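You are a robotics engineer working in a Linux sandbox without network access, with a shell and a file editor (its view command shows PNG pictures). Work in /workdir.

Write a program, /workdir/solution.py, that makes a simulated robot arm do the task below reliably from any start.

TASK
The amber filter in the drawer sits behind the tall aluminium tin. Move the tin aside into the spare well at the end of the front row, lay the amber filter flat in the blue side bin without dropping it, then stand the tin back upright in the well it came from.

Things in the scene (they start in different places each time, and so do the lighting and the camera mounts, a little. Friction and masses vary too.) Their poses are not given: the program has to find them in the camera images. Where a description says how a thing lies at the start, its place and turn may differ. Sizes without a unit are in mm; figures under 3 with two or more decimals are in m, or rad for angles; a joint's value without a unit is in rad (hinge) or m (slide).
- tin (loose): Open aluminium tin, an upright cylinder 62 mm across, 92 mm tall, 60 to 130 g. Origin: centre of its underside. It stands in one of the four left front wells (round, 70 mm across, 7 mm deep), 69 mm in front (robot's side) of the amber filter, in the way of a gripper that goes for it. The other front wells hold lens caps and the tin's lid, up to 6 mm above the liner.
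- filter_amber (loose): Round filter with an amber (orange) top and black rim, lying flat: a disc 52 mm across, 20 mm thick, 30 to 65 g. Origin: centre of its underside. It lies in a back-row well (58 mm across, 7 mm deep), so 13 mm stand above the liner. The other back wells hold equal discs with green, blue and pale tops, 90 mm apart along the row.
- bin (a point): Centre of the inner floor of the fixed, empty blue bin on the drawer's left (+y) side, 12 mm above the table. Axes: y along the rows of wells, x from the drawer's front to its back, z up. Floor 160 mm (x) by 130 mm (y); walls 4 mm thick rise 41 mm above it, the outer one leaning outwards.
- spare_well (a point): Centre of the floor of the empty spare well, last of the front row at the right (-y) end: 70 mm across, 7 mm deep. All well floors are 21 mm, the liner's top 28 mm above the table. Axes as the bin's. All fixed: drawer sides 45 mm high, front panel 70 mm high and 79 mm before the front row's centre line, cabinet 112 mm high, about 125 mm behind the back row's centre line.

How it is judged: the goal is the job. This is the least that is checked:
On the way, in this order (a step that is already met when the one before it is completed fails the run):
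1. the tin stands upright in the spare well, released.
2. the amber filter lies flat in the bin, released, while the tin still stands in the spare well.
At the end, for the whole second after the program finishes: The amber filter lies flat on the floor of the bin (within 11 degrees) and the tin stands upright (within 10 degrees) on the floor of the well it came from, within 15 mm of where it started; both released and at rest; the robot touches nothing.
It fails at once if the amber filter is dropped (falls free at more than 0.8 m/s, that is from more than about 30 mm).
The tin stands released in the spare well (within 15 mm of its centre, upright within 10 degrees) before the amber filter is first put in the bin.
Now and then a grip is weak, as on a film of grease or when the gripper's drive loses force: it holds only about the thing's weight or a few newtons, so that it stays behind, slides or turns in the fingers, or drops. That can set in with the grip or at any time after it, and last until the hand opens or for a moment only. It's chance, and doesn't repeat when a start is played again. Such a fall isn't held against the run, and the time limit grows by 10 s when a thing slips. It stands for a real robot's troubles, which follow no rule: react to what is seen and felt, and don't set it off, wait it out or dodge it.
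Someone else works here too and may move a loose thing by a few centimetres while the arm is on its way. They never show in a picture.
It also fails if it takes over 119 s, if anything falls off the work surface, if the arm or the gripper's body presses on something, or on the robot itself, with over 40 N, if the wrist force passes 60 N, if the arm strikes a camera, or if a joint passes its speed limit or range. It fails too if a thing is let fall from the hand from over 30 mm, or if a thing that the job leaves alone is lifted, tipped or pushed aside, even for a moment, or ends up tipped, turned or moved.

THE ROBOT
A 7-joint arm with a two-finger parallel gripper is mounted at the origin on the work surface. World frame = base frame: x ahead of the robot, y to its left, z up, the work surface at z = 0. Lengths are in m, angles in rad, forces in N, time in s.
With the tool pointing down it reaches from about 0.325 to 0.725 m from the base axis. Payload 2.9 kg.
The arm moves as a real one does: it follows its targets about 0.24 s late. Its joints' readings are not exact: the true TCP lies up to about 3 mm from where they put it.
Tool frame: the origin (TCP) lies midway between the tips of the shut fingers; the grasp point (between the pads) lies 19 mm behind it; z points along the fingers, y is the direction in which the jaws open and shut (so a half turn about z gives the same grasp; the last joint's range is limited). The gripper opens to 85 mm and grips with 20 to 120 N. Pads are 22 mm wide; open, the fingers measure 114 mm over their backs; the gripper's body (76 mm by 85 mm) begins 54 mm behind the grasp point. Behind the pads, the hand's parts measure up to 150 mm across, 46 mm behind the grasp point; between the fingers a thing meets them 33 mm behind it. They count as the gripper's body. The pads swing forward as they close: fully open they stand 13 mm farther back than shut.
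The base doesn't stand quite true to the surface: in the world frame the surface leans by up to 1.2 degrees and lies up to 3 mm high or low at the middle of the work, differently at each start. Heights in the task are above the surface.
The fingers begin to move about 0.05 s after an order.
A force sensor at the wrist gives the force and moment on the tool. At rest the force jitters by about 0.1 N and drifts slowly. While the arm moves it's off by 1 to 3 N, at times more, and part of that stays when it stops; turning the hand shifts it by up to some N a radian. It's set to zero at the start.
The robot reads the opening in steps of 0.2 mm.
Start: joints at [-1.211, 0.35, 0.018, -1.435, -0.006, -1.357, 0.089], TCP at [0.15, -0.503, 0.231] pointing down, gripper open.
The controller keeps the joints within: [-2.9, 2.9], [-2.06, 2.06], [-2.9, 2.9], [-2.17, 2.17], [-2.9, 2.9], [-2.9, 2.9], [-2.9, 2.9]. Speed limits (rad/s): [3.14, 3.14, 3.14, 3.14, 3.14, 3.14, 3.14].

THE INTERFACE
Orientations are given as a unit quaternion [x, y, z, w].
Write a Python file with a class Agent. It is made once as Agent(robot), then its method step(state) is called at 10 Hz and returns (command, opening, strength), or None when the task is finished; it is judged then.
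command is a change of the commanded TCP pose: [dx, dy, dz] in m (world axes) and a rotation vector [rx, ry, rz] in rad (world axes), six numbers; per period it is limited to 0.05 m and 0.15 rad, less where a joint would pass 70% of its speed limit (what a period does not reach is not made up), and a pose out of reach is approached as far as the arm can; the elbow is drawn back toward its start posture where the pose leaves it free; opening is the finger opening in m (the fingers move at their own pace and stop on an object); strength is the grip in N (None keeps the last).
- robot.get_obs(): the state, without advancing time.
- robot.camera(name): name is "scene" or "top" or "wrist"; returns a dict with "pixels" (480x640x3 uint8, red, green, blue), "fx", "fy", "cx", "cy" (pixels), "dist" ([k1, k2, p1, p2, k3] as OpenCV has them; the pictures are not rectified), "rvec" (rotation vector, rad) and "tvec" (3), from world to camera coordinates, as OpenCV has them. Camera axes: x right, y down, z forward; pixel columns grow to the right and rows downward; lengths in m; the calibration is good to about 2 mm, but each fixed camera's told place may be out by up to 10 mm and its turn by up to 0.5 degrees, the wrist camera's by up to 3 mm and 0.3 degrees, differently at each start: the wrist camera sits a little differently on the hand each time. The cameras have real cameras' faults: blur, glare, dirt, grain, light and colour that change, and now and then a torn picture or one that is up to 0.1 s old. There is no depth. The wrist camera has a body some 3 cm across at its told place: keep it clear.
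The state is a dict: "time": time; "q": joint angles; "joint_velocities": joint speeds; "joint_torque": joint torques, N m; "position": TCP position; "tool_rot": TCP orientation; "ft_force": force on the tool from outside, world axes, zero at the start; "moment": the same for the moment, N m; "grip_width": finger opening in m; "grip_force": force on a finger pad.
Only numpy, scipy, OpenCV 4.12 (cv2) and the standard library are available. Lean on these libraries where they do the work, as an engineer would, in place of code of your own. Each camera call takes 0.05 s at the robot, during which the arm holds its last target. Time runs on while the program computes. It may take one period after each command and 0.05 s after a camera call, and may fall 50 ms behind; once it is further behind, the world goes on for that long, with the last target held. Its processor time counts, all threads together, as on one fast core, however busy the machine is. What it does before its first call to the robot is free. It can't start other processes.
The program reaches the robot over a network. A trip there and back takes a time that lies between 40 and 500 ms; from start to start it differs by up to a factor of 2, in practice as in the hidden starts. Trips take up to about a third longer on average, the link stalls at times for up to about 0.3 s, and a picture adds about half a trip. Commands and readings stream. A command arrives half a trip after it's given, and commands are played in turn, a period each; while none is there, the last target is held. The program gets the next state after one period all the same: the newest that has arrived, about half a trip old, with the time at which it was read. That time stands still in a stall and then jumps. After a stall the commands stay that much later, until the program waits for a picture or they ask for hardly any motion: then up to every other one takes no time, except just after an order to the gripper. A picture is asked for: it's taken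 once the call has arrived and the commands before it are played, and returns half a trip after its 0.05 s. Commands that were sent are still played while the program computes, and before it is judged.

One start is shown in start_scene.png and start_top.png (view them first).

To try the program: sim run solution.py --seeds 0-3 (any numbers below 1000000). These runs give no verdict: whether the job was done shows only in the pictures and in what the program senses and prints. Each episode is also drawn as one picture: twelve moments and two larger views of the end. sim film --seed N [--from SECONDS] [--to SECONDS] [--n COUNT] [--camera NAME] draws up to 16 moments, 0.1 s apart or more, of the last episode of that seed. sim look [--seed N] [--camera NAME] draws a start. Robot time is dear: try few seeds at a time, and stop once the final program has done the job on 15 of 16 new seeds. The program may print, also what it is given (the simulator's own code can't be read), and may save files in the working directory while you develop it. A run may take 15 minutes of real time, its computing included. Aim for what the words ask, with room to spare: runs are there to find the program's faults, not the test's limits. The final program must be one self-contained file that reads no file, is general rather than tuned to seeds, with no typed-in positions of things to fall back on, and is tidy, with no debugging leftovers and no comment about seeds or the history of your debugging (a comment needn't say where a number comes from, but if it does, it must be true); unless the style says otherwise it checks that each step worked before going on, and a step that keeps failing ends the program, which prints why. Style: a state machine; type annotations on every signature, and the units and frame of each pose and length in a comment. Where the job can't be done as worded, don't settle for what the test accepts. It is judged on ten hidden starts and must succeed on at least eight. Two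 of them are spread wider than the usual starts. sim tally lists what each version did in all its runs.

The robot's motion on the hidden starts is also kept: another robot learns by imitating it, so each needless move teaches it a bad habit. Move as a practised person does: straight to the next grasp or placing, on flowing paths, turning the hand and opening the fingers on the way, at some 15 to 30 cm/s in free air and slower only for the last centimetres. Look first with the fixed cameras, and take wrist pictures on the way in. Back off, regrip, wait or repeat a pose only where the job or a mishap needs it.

View /workdir/start_scene.png

View /workdir/start_top.png

```bash
cd /workdir; ls -la; sim --help; sim run --help; sim look --help; sim film --help; nproc; python3 -V
```

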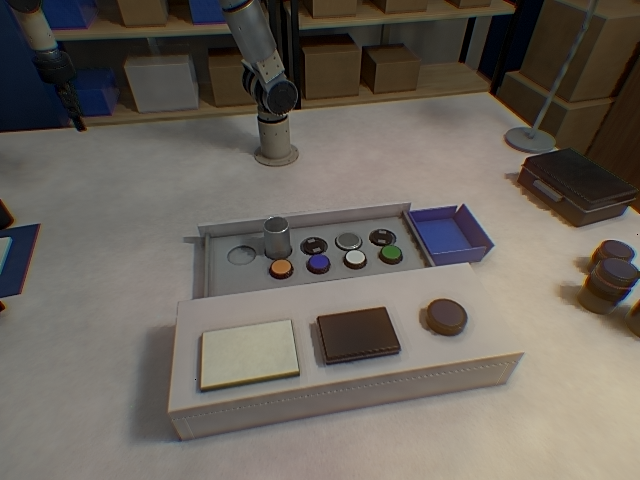

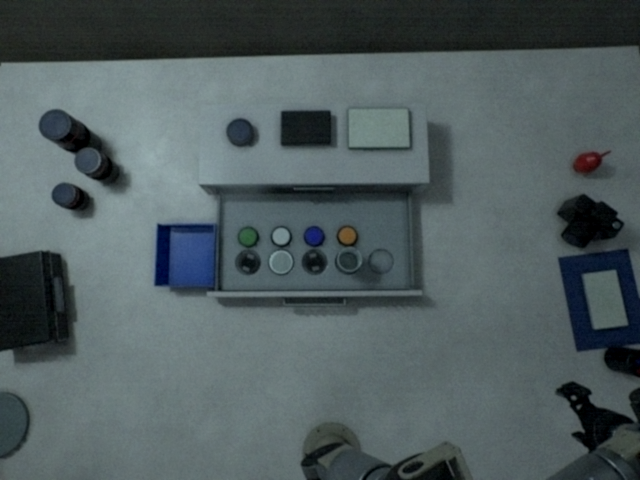

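```text
total 700
drwxr-xr-x  3 agent agent   4096 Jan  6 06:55 .
drwxr-xr-x 23 root  root    4096 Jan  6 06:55 ..
drwxr-xr-x  2 agent agent   4096 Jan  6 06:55 pics
-rw-r--r--  1 agent agent 350261 Jan  1  1970 start_scene.png
-rw-r--r--  1 agent agent 352095 Jan  1  1970 start_top.png
usage: sim [-h] {run,look,film,tally} ...

positional arguments:
  {run,look,film,tally}

options:
  -h, --help            show this help message and exit
usage: sim run [-h] [--seeds SEEDS] [--film] program

positional arguments:
  program

options:
  -h, --help     show this help message and exit
  --seeds SEEDS
  --film
usage: sim look [-h] [--seed SEED] [--camera CAMERA]

options:
  -h, --help       show this help message and exit
  --seed SEED
  --camera CAMERA
usage: sim film [-h] [--seed SEED] [--from START] [--to STOP] [--n N]
                [--camera CAMERA]

options:
  -h, --help       show this help message and exit
  --seed SEED
  --from START
  --to STOP
  --n N
  --camera CAMERA
4
Python 3.13.15
```

```bash
cd /workdir; mkdir -p data; cat > probe.py <<'E'
import numpy as np, cv2, pickle, time, os
class Agent:
    def __init__(s, robot):
        s.r=robot; s.n=0
    def step(s, st):
        d={'st':st}
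        for c in ['top','scene','wrist']:
            d[c]=s.r.camera(c)
        d['st2']=s.r.get_obs()
        n=len([f for f in os.listdir('/workdir/data') if f.startswith('p')])
        pickle.dump(d,open(f'/workdir/data/p{n}.pkl','wb'))
        print(n,st, d['st2']['time'])
        for c in ['top','scene','wrist']:
            print(c,{k:v for k,v in d[c].items() if k!='pixels'})
        return None
E
sim run probe.py --seeds 0-0; ls pics data
```

```text
seed 0: ran (3.14 s)
  peaks (forces smoothed over 0.04 s; joint_speed as a share of its limit): {'wrist_N': 0.85, 'joint_speed': 0.01}
  printed:
    0 {'time': 0.0, 'q': array([-1.20696792,  0.35483578,  0.02230757, -1.44137377, -0.00589576,
           -1.35605178,  0.09069547]), 'joint_velocities': array([-0.0036572 , -0.00176984, -0.00327268, -0.00032375,  0.00197467,
            0.00529686,  0.0001384 ]), 'joint_torque': array([-1.35027415e-01, -2.30618946e+01, -1.55445993e+00,  1.22432386e+01,
           -2.18156104e+00,  4.11192820e-02,  1.01667940e-02]), 'position': array([ 0.15299265, -0.50010437,  0.22588104]), 'tool_rot': array([ 0.8034579 , -0.59533722, -0.00399756, -0.00360732]), 'ft_force': array([0., 0., 0.]), 'moment': array([-0.00140651, -0.00090978, -0.00211562]), 'grip_force': 0.0, 'grip_width': 0.08537399999999999} 1.6167
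    top {'fx': 436.02666666666664, 'fy': 436.02666666666664, 'cx': 319.5, 'cy': 239.5, 'dist': array([-0.05,  0.06,  0.  ,  0.  ,  0.  ]), 'rvec': array([ 2.13465902, -2.1578904 ,  0.13791424]), 'tvec': array([0.02075504, 0.55454388, 1.12133441])}
    scene {'fx': 409.8, 'fy': 409.8, 'cx': 316.8, 'cy': 245.8, 'dist': array([0.05, 0.  , 0.  , 0.  , 0.  ]), 'rvec': array([ 1.88829237,  1.55604134, -0.62819643]), 'tvec': array([-0.13694832, -0.32984747,  1.39790721])}
    wrist {'fx': 307.06666666666666, 'fy': 323.46666666666664, 'cx': 319.5, 'cy': 239.5, 'dist': array([0.0112, 0.0008, 0.    , 0.    , 0.    ]), 'rvec': array([-0.4509085 ,  3.02048398,  0.49866628]), 'tvec': array([0.0037385 , 0.45438339, 0.54317061])}
1 run
data:
p0.pkl

pics:
```

```bash
cd /workdir; sed -i 's/print(n,st, d.*/print(n, st["time"], d["st2"]["time"])/; s/            print(c,{k.*/            pass/' probe.py; sim run probe.py --seeds 1-11 | grep -v peaks; cat > v.py <<'E'
import pickle,cv2,numpy as np
from scipy.spatial.transform import Rotation as R
np.set_printoptions(precision=4,suppress=True)
D=[pickle.load(open(f'data/p{i}.pkl','rb')) for i in range(12)]
for d in D:
    s=d['st']; Rt=R.from_quat(s['tool_rot']).as_matrix()
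    o=[]
    for c in ['top','scene','wrist']:
        k=d[c];Rc=R.from_rotvec(k['rvec']).as_matrix();C=-Rc.T@k['tvec']
        o.append(C)
    print(o[0],o[1],Rt.T@(C-s['position']),R.from_matrix(Rt.T@Rc.T).as_euler('xyz',degrees=True),s['position'])
print(Rt, Rt.T@Rc.T)
for c in ['top','scene']:
    im=np.vstack([np.hstack([D[r*3+j][c]['pixels'] for j in range(3)]) for r in range(4)])
    cv2.imwrite(f'{c}_all.png',im[...,::-1])
cv2.imwrite('w.png',D[0]['wrist']['pixels'][...,::-1])
E
python3 v.py; ls pics
```

View /workdir/top_all.png

View /workdir/scene_all.png

View /workdir/w.png

```text
seed 1: ran (2.88 s)
  printed:
    3 0.0 1.3667
seed 2: ran (2.55 s)
  printed:
    2 0.0 1.125
seed 3: ran (3.23 s)
  printed:
    4 0.0 1.6583
seed 4: ran (2.53 s)
  printed:
    1 0.0 1.125
seed 5: ran (2.71 s)
  printed:
    7 0.0 1.2833
seed 6: ran (2.72 s)
  printed:
    5 0.0 1.2917
seed 7: ran (3.43 s, 0.05 s of it while the program computed)
  printed:
    6 0.0 1.875
seed 8: ran (2.99 s)
  printed:
    8 0.0 1.55
seed 9: ran (2.66 s)
  printed:
    10 0.0 1.225
seed 10: ran (2.98 s)
  printed:
    9 0.0 1.525
seed 11: ran (2.86 s)
  printed:
    11 0.0 1.375
11 run
[0.3962 0.0054 1.1867] [ 1.2248 -0.1221  0.7527] [ 0.0803 -0.0033 -0.1434] [-18.1276   0.0089  89.9524] [ 0.153  -0.5001  0.2259]
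[0.3894 0.0213 1.2086] [ 1.2489 -0.0924  0.7335] [ 0.0803 -0.0035 -0.1432] [-18.1495  -0.0438  89.9546] [ 0.1502 -0.5009  0.2283]
[0.384  0.029  1.2108] [ 1.24   -0.1145  0.7337] [ 0.0803 -0.0034 -0.1433] [-18.1325  -0.0393  89.9633] [ 0.153  -0.5     0.2259]
[0.3933 0.0321 1.2046] [ 1.2407 -0.1331  0.6983] [ 0.0803 -0.0036 -0.1432] [-18.1466  -0.0475  89.9493] [ 0.1486 -0.5016  0.2286]
[0.3769 0.0223 1.2065] [ 1.2284 -0.1231  0.7458] [ 0.0803 -0.0036 -0.1433] [-18.1301  -0.0427  89.9417] [ 0.1529 -0.5002  0.2259]
[0.4279 0.0121 1.2019] [ 1.2377 -0.1187  0.736 ] [ 0.0803 -0.0033 -0.1431] [-18.1515  -0.0436  89.9766] [ 0.1498 -0.5036  0.2284]
[ 0.358  -0.0001  1.1866] [ 1.211  -0.1391  0.7155] [ 0.0803 -0.0037 -0.1433] [-18.1285  -0.0467  89.9423] [ 0.154  -0.4992  0.2256]
[0.3858 0.0208 1.1918] [ 1.2331 -0.136   0.7323] [ 0.0803 -0.0034 -0.1432] [-18.1458  -0.042   89.9637] [ 0.1543 -0.4993  0.2283]
[0.4157 0.038  1.2019] [ 1.2651 -0.1109  0.7048] [ 0.0803 -0.0035 -0.1432] [-18.1471  -0.0456  89.9535] [ 0.1502 -0.5009  0.2283]
[0.4291 0.0081 1.2162] [ 1.2376 -0.1107  0.7261] [ 0.0803 -0.0033 -0.1432] [-18.1392  -0.0422  89.9727] [ 0.1512 -0.5029  0.2308]
[0.4046 0.0396 1.2099] [ 1.2393 -0.0993  0.7136] [ 0.0803 -0.003  -0.1432] [-18.1398  -0.0418  89.9994] [ 0.1506 -0.5008  0.2256]
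[0.3708 0.0292 1.2103] [ 1.2128 -0.0914  0.7372] [ 0.0803 -0.0035 -0.1432] [-18.1457  -0.0443  89.958 ] [ 0.1517 -0.5004  0.2283]
[[ 0.285  -0.9585  0.0042]
 [-0.9585 -0.285   0.0072]
 [-0.0058 -0.0061 -1.    ]] [[ 0.0007 -0.9503 -0.3114]
 [ 1.      0.0009 -0.0005]
 [ 0.0008 -0.3114  0.9503]]
```

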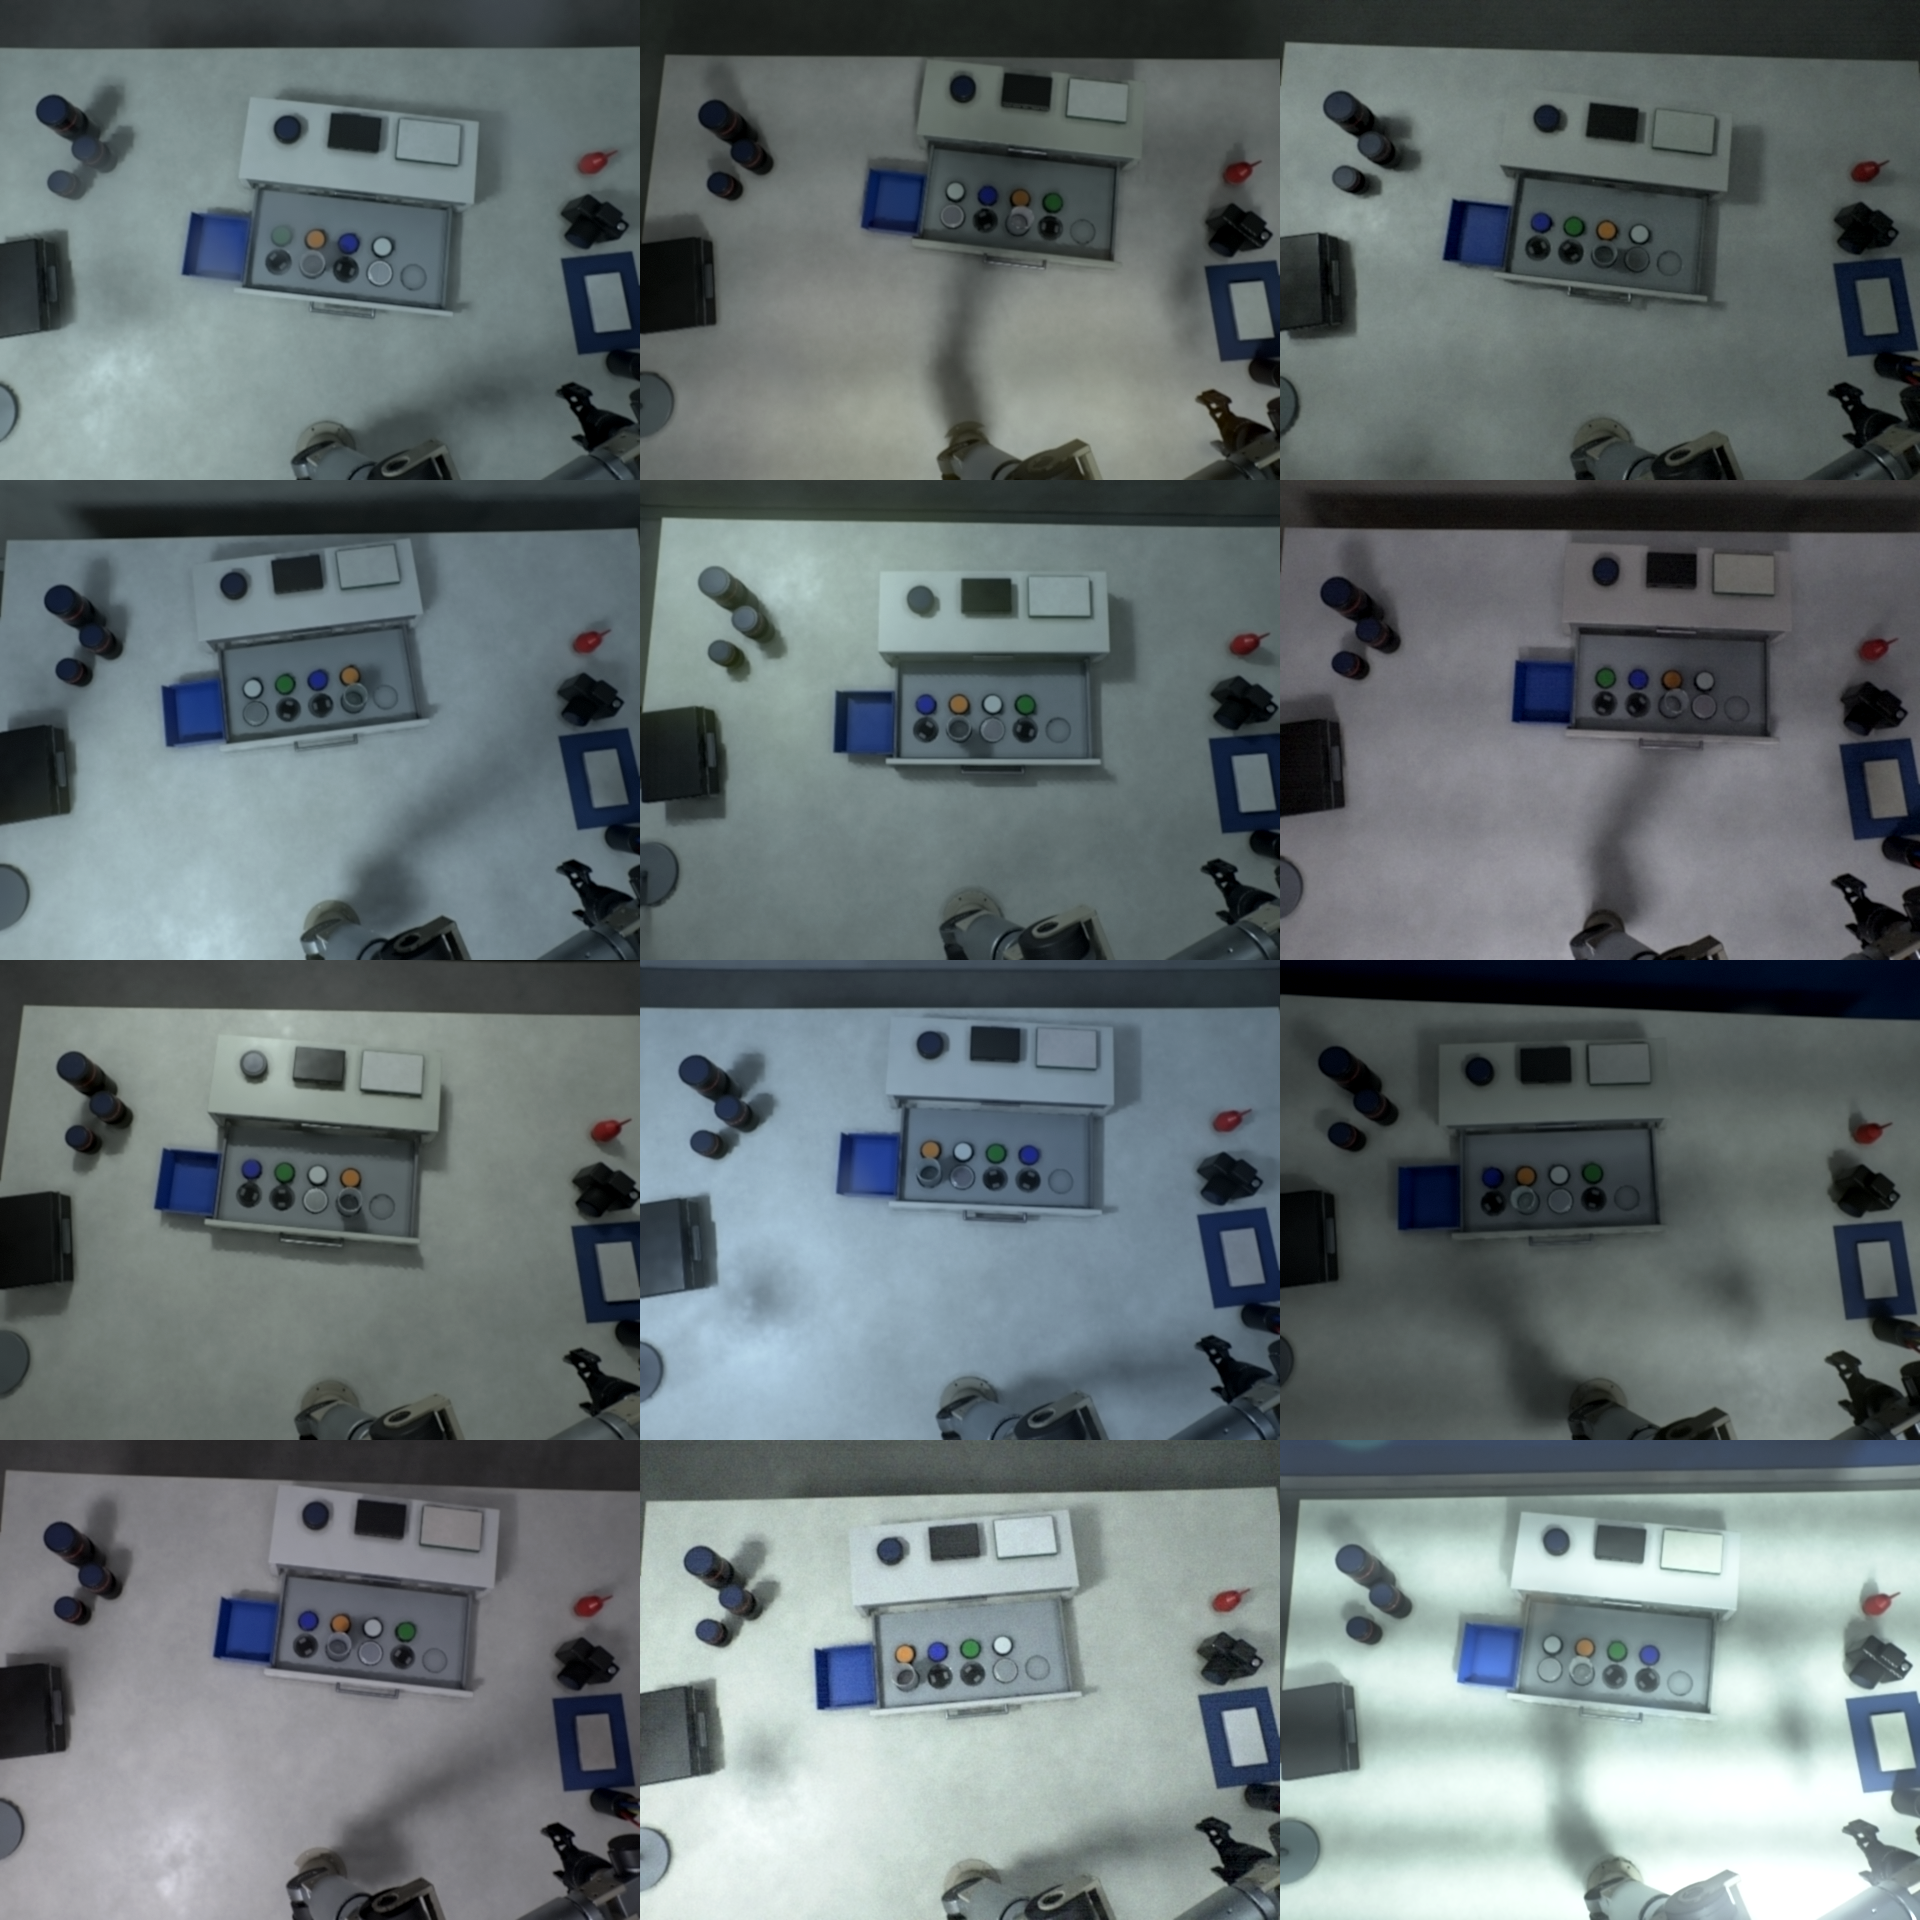

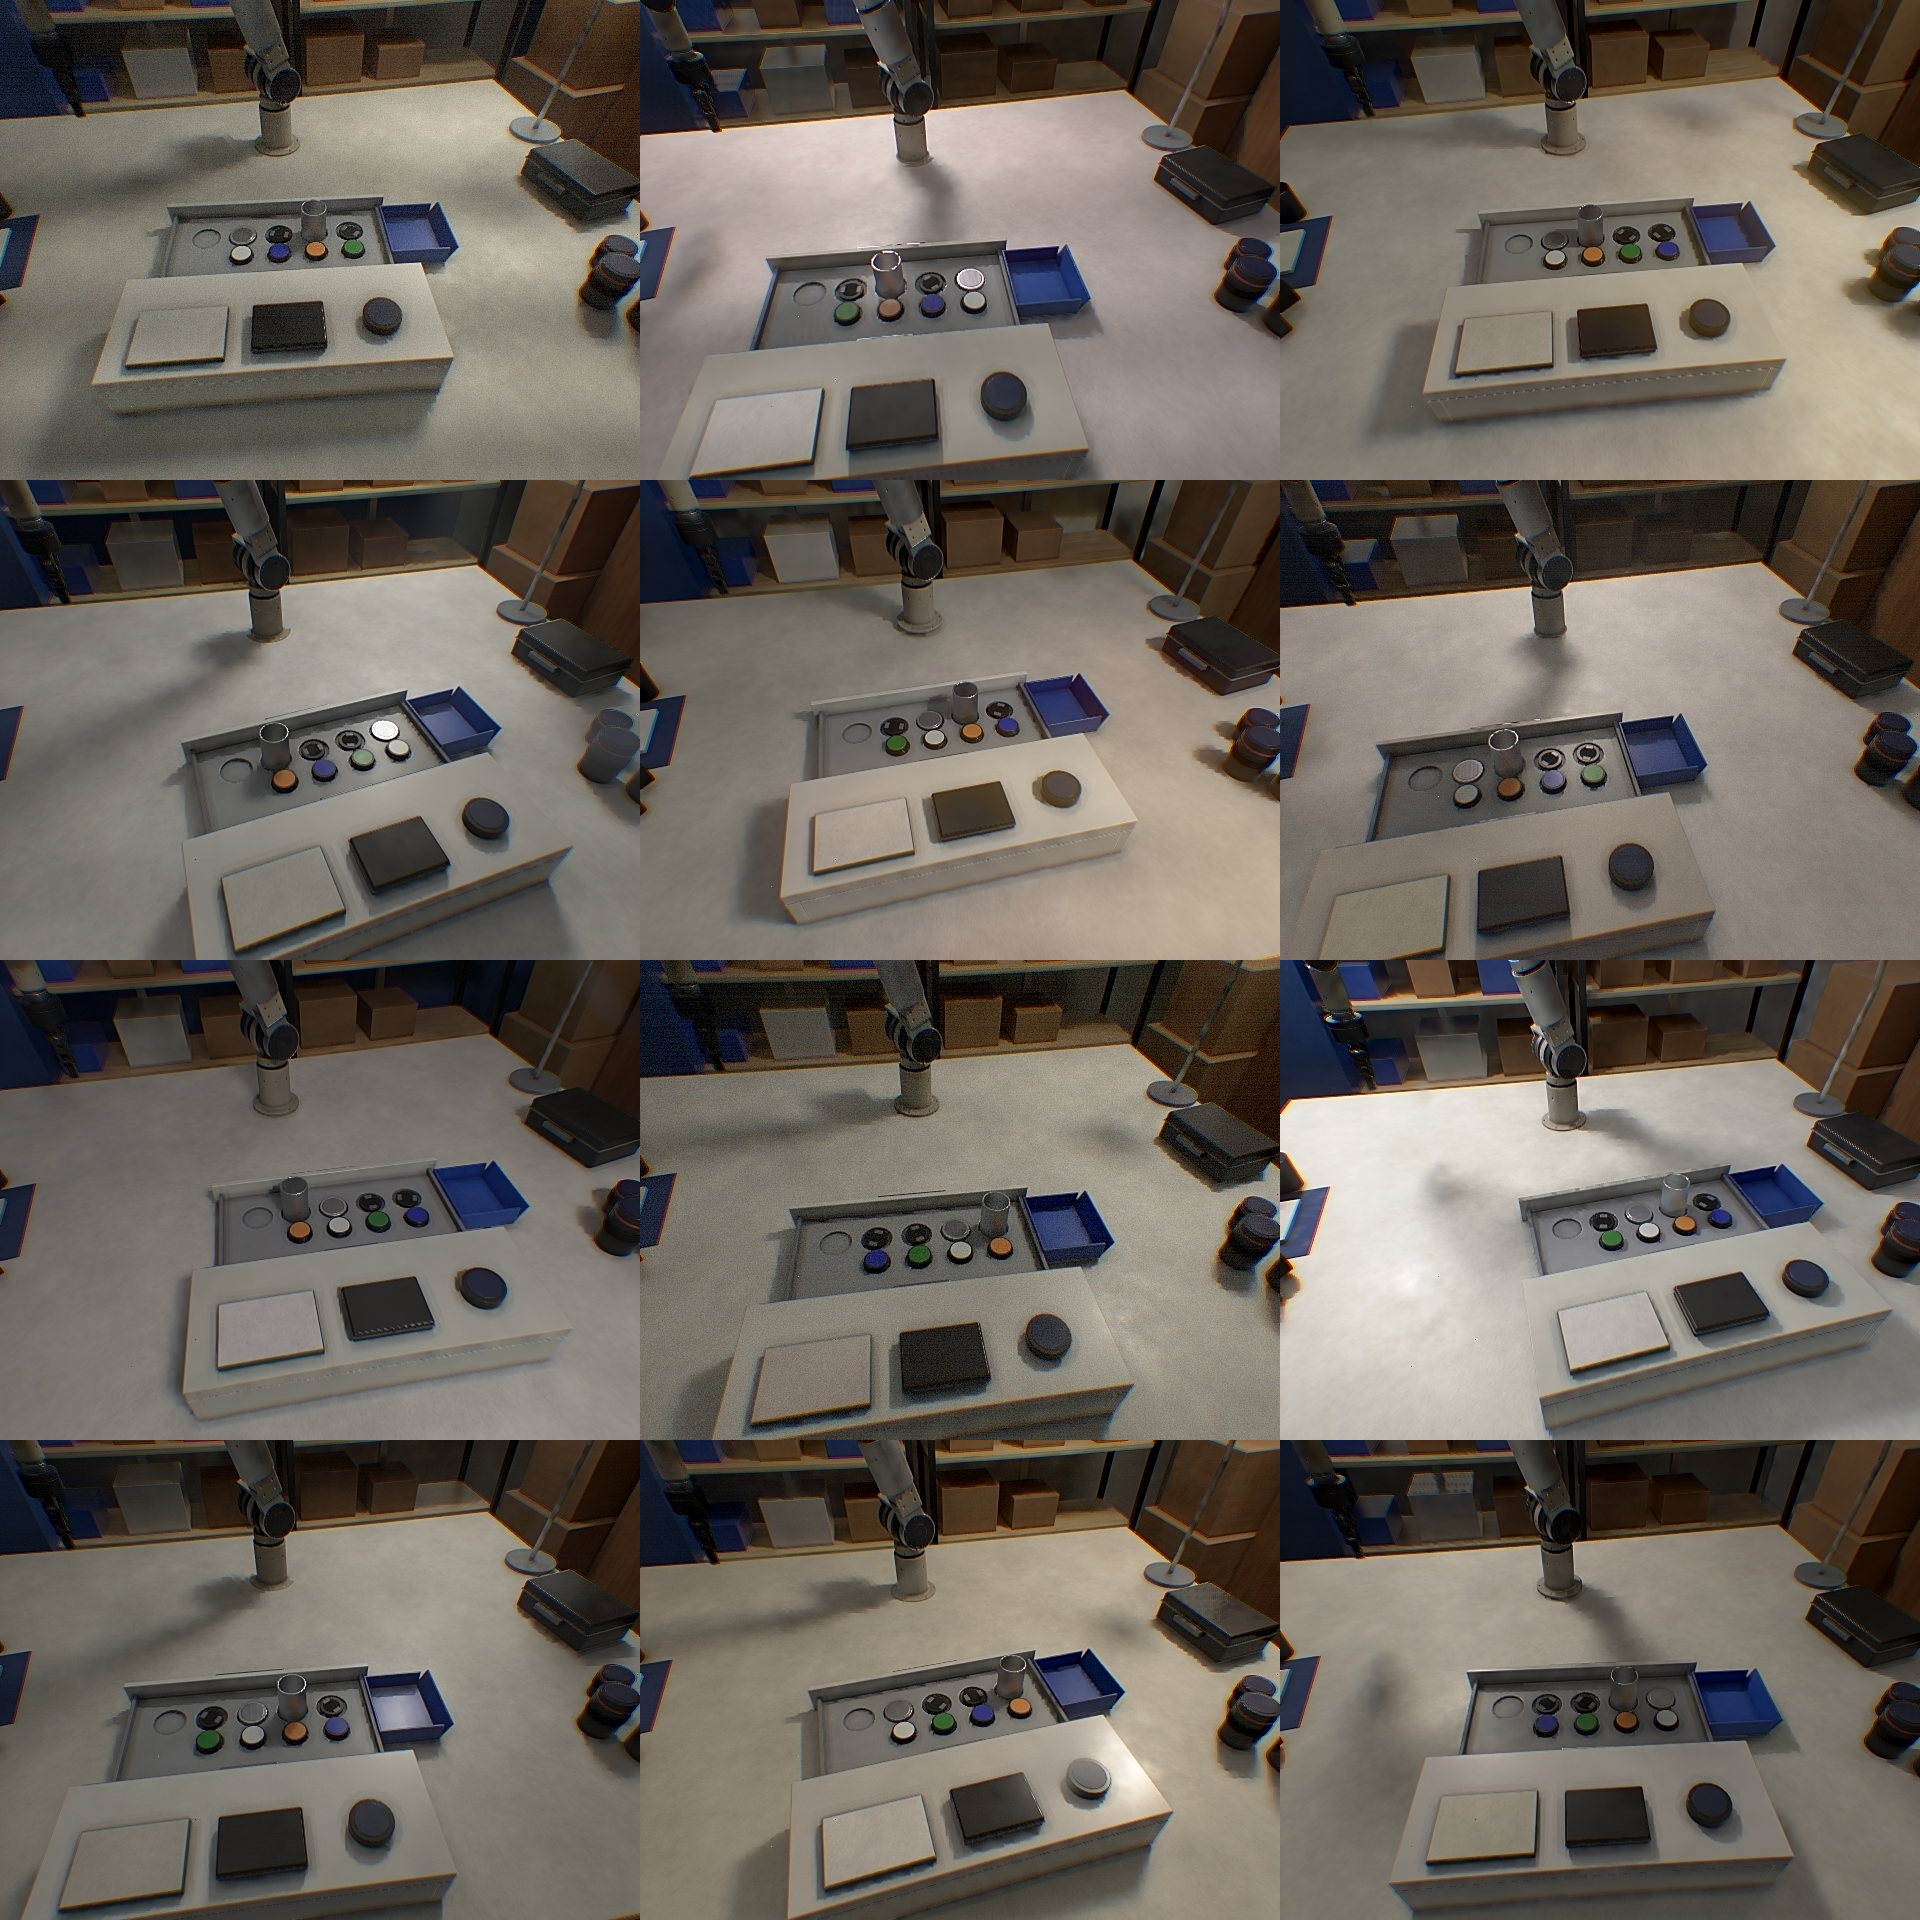

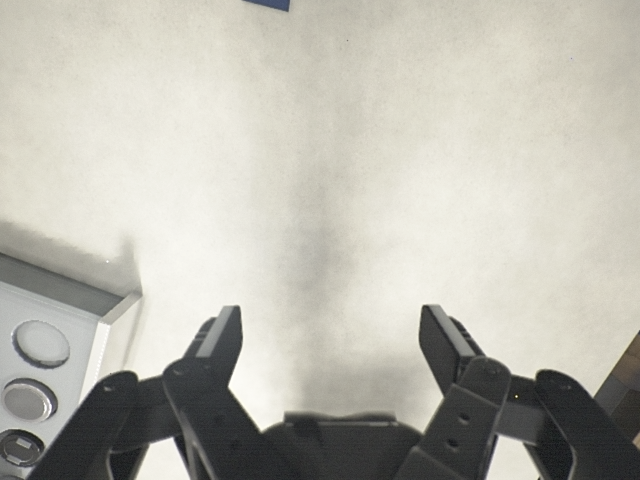

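```bash
cd /workdir; cat > v2.py <<'E'
import pickle,cv2,numpy as np
np.set_printoptions(precision=4,suppress=True)
D=[pickle.load(open(f'data/p{i}.pkl','rb')) for i in range(12)]
def rect(k,z,x0,x1,y0,y1,res):
    xs=np.arange(x1,x0,-res);ys=np.arange(y1,y0,-res)
    X,Y=np.meshgrid(xs,ys,indexing='ij');P=np.stack([X,Y,np.full_like(X,z)],-1).reshape(-1,3)
    K=np.array([[k['fx'],0,k['cx']],[0,k['fy'],k['cy']],[0,0,1]])
    uv=cv2.projectPoints(P,k['rvec'],k['tvec'],K,k['dist'])[0].reshape(*X.shape,2).astype('f4')
    return cv2.remap(k['pixels'],uv[...,0],uv[...,1],cv2.INTER_CUBIC)
ims=[rect(d['top'],.035,.3,.75,-.4,.5,.001) for d in D]
ims=[np.clip(i*(130/np.median(i)),0,255).astype('u1') for i in ims]
cv2.imwrite('t.png',np.vstack([np.hstack(ims[r*2:r*2+2]) for r in range(4)])[...,::-1])
E
python3 v2.py
```

View /workdir/t.png

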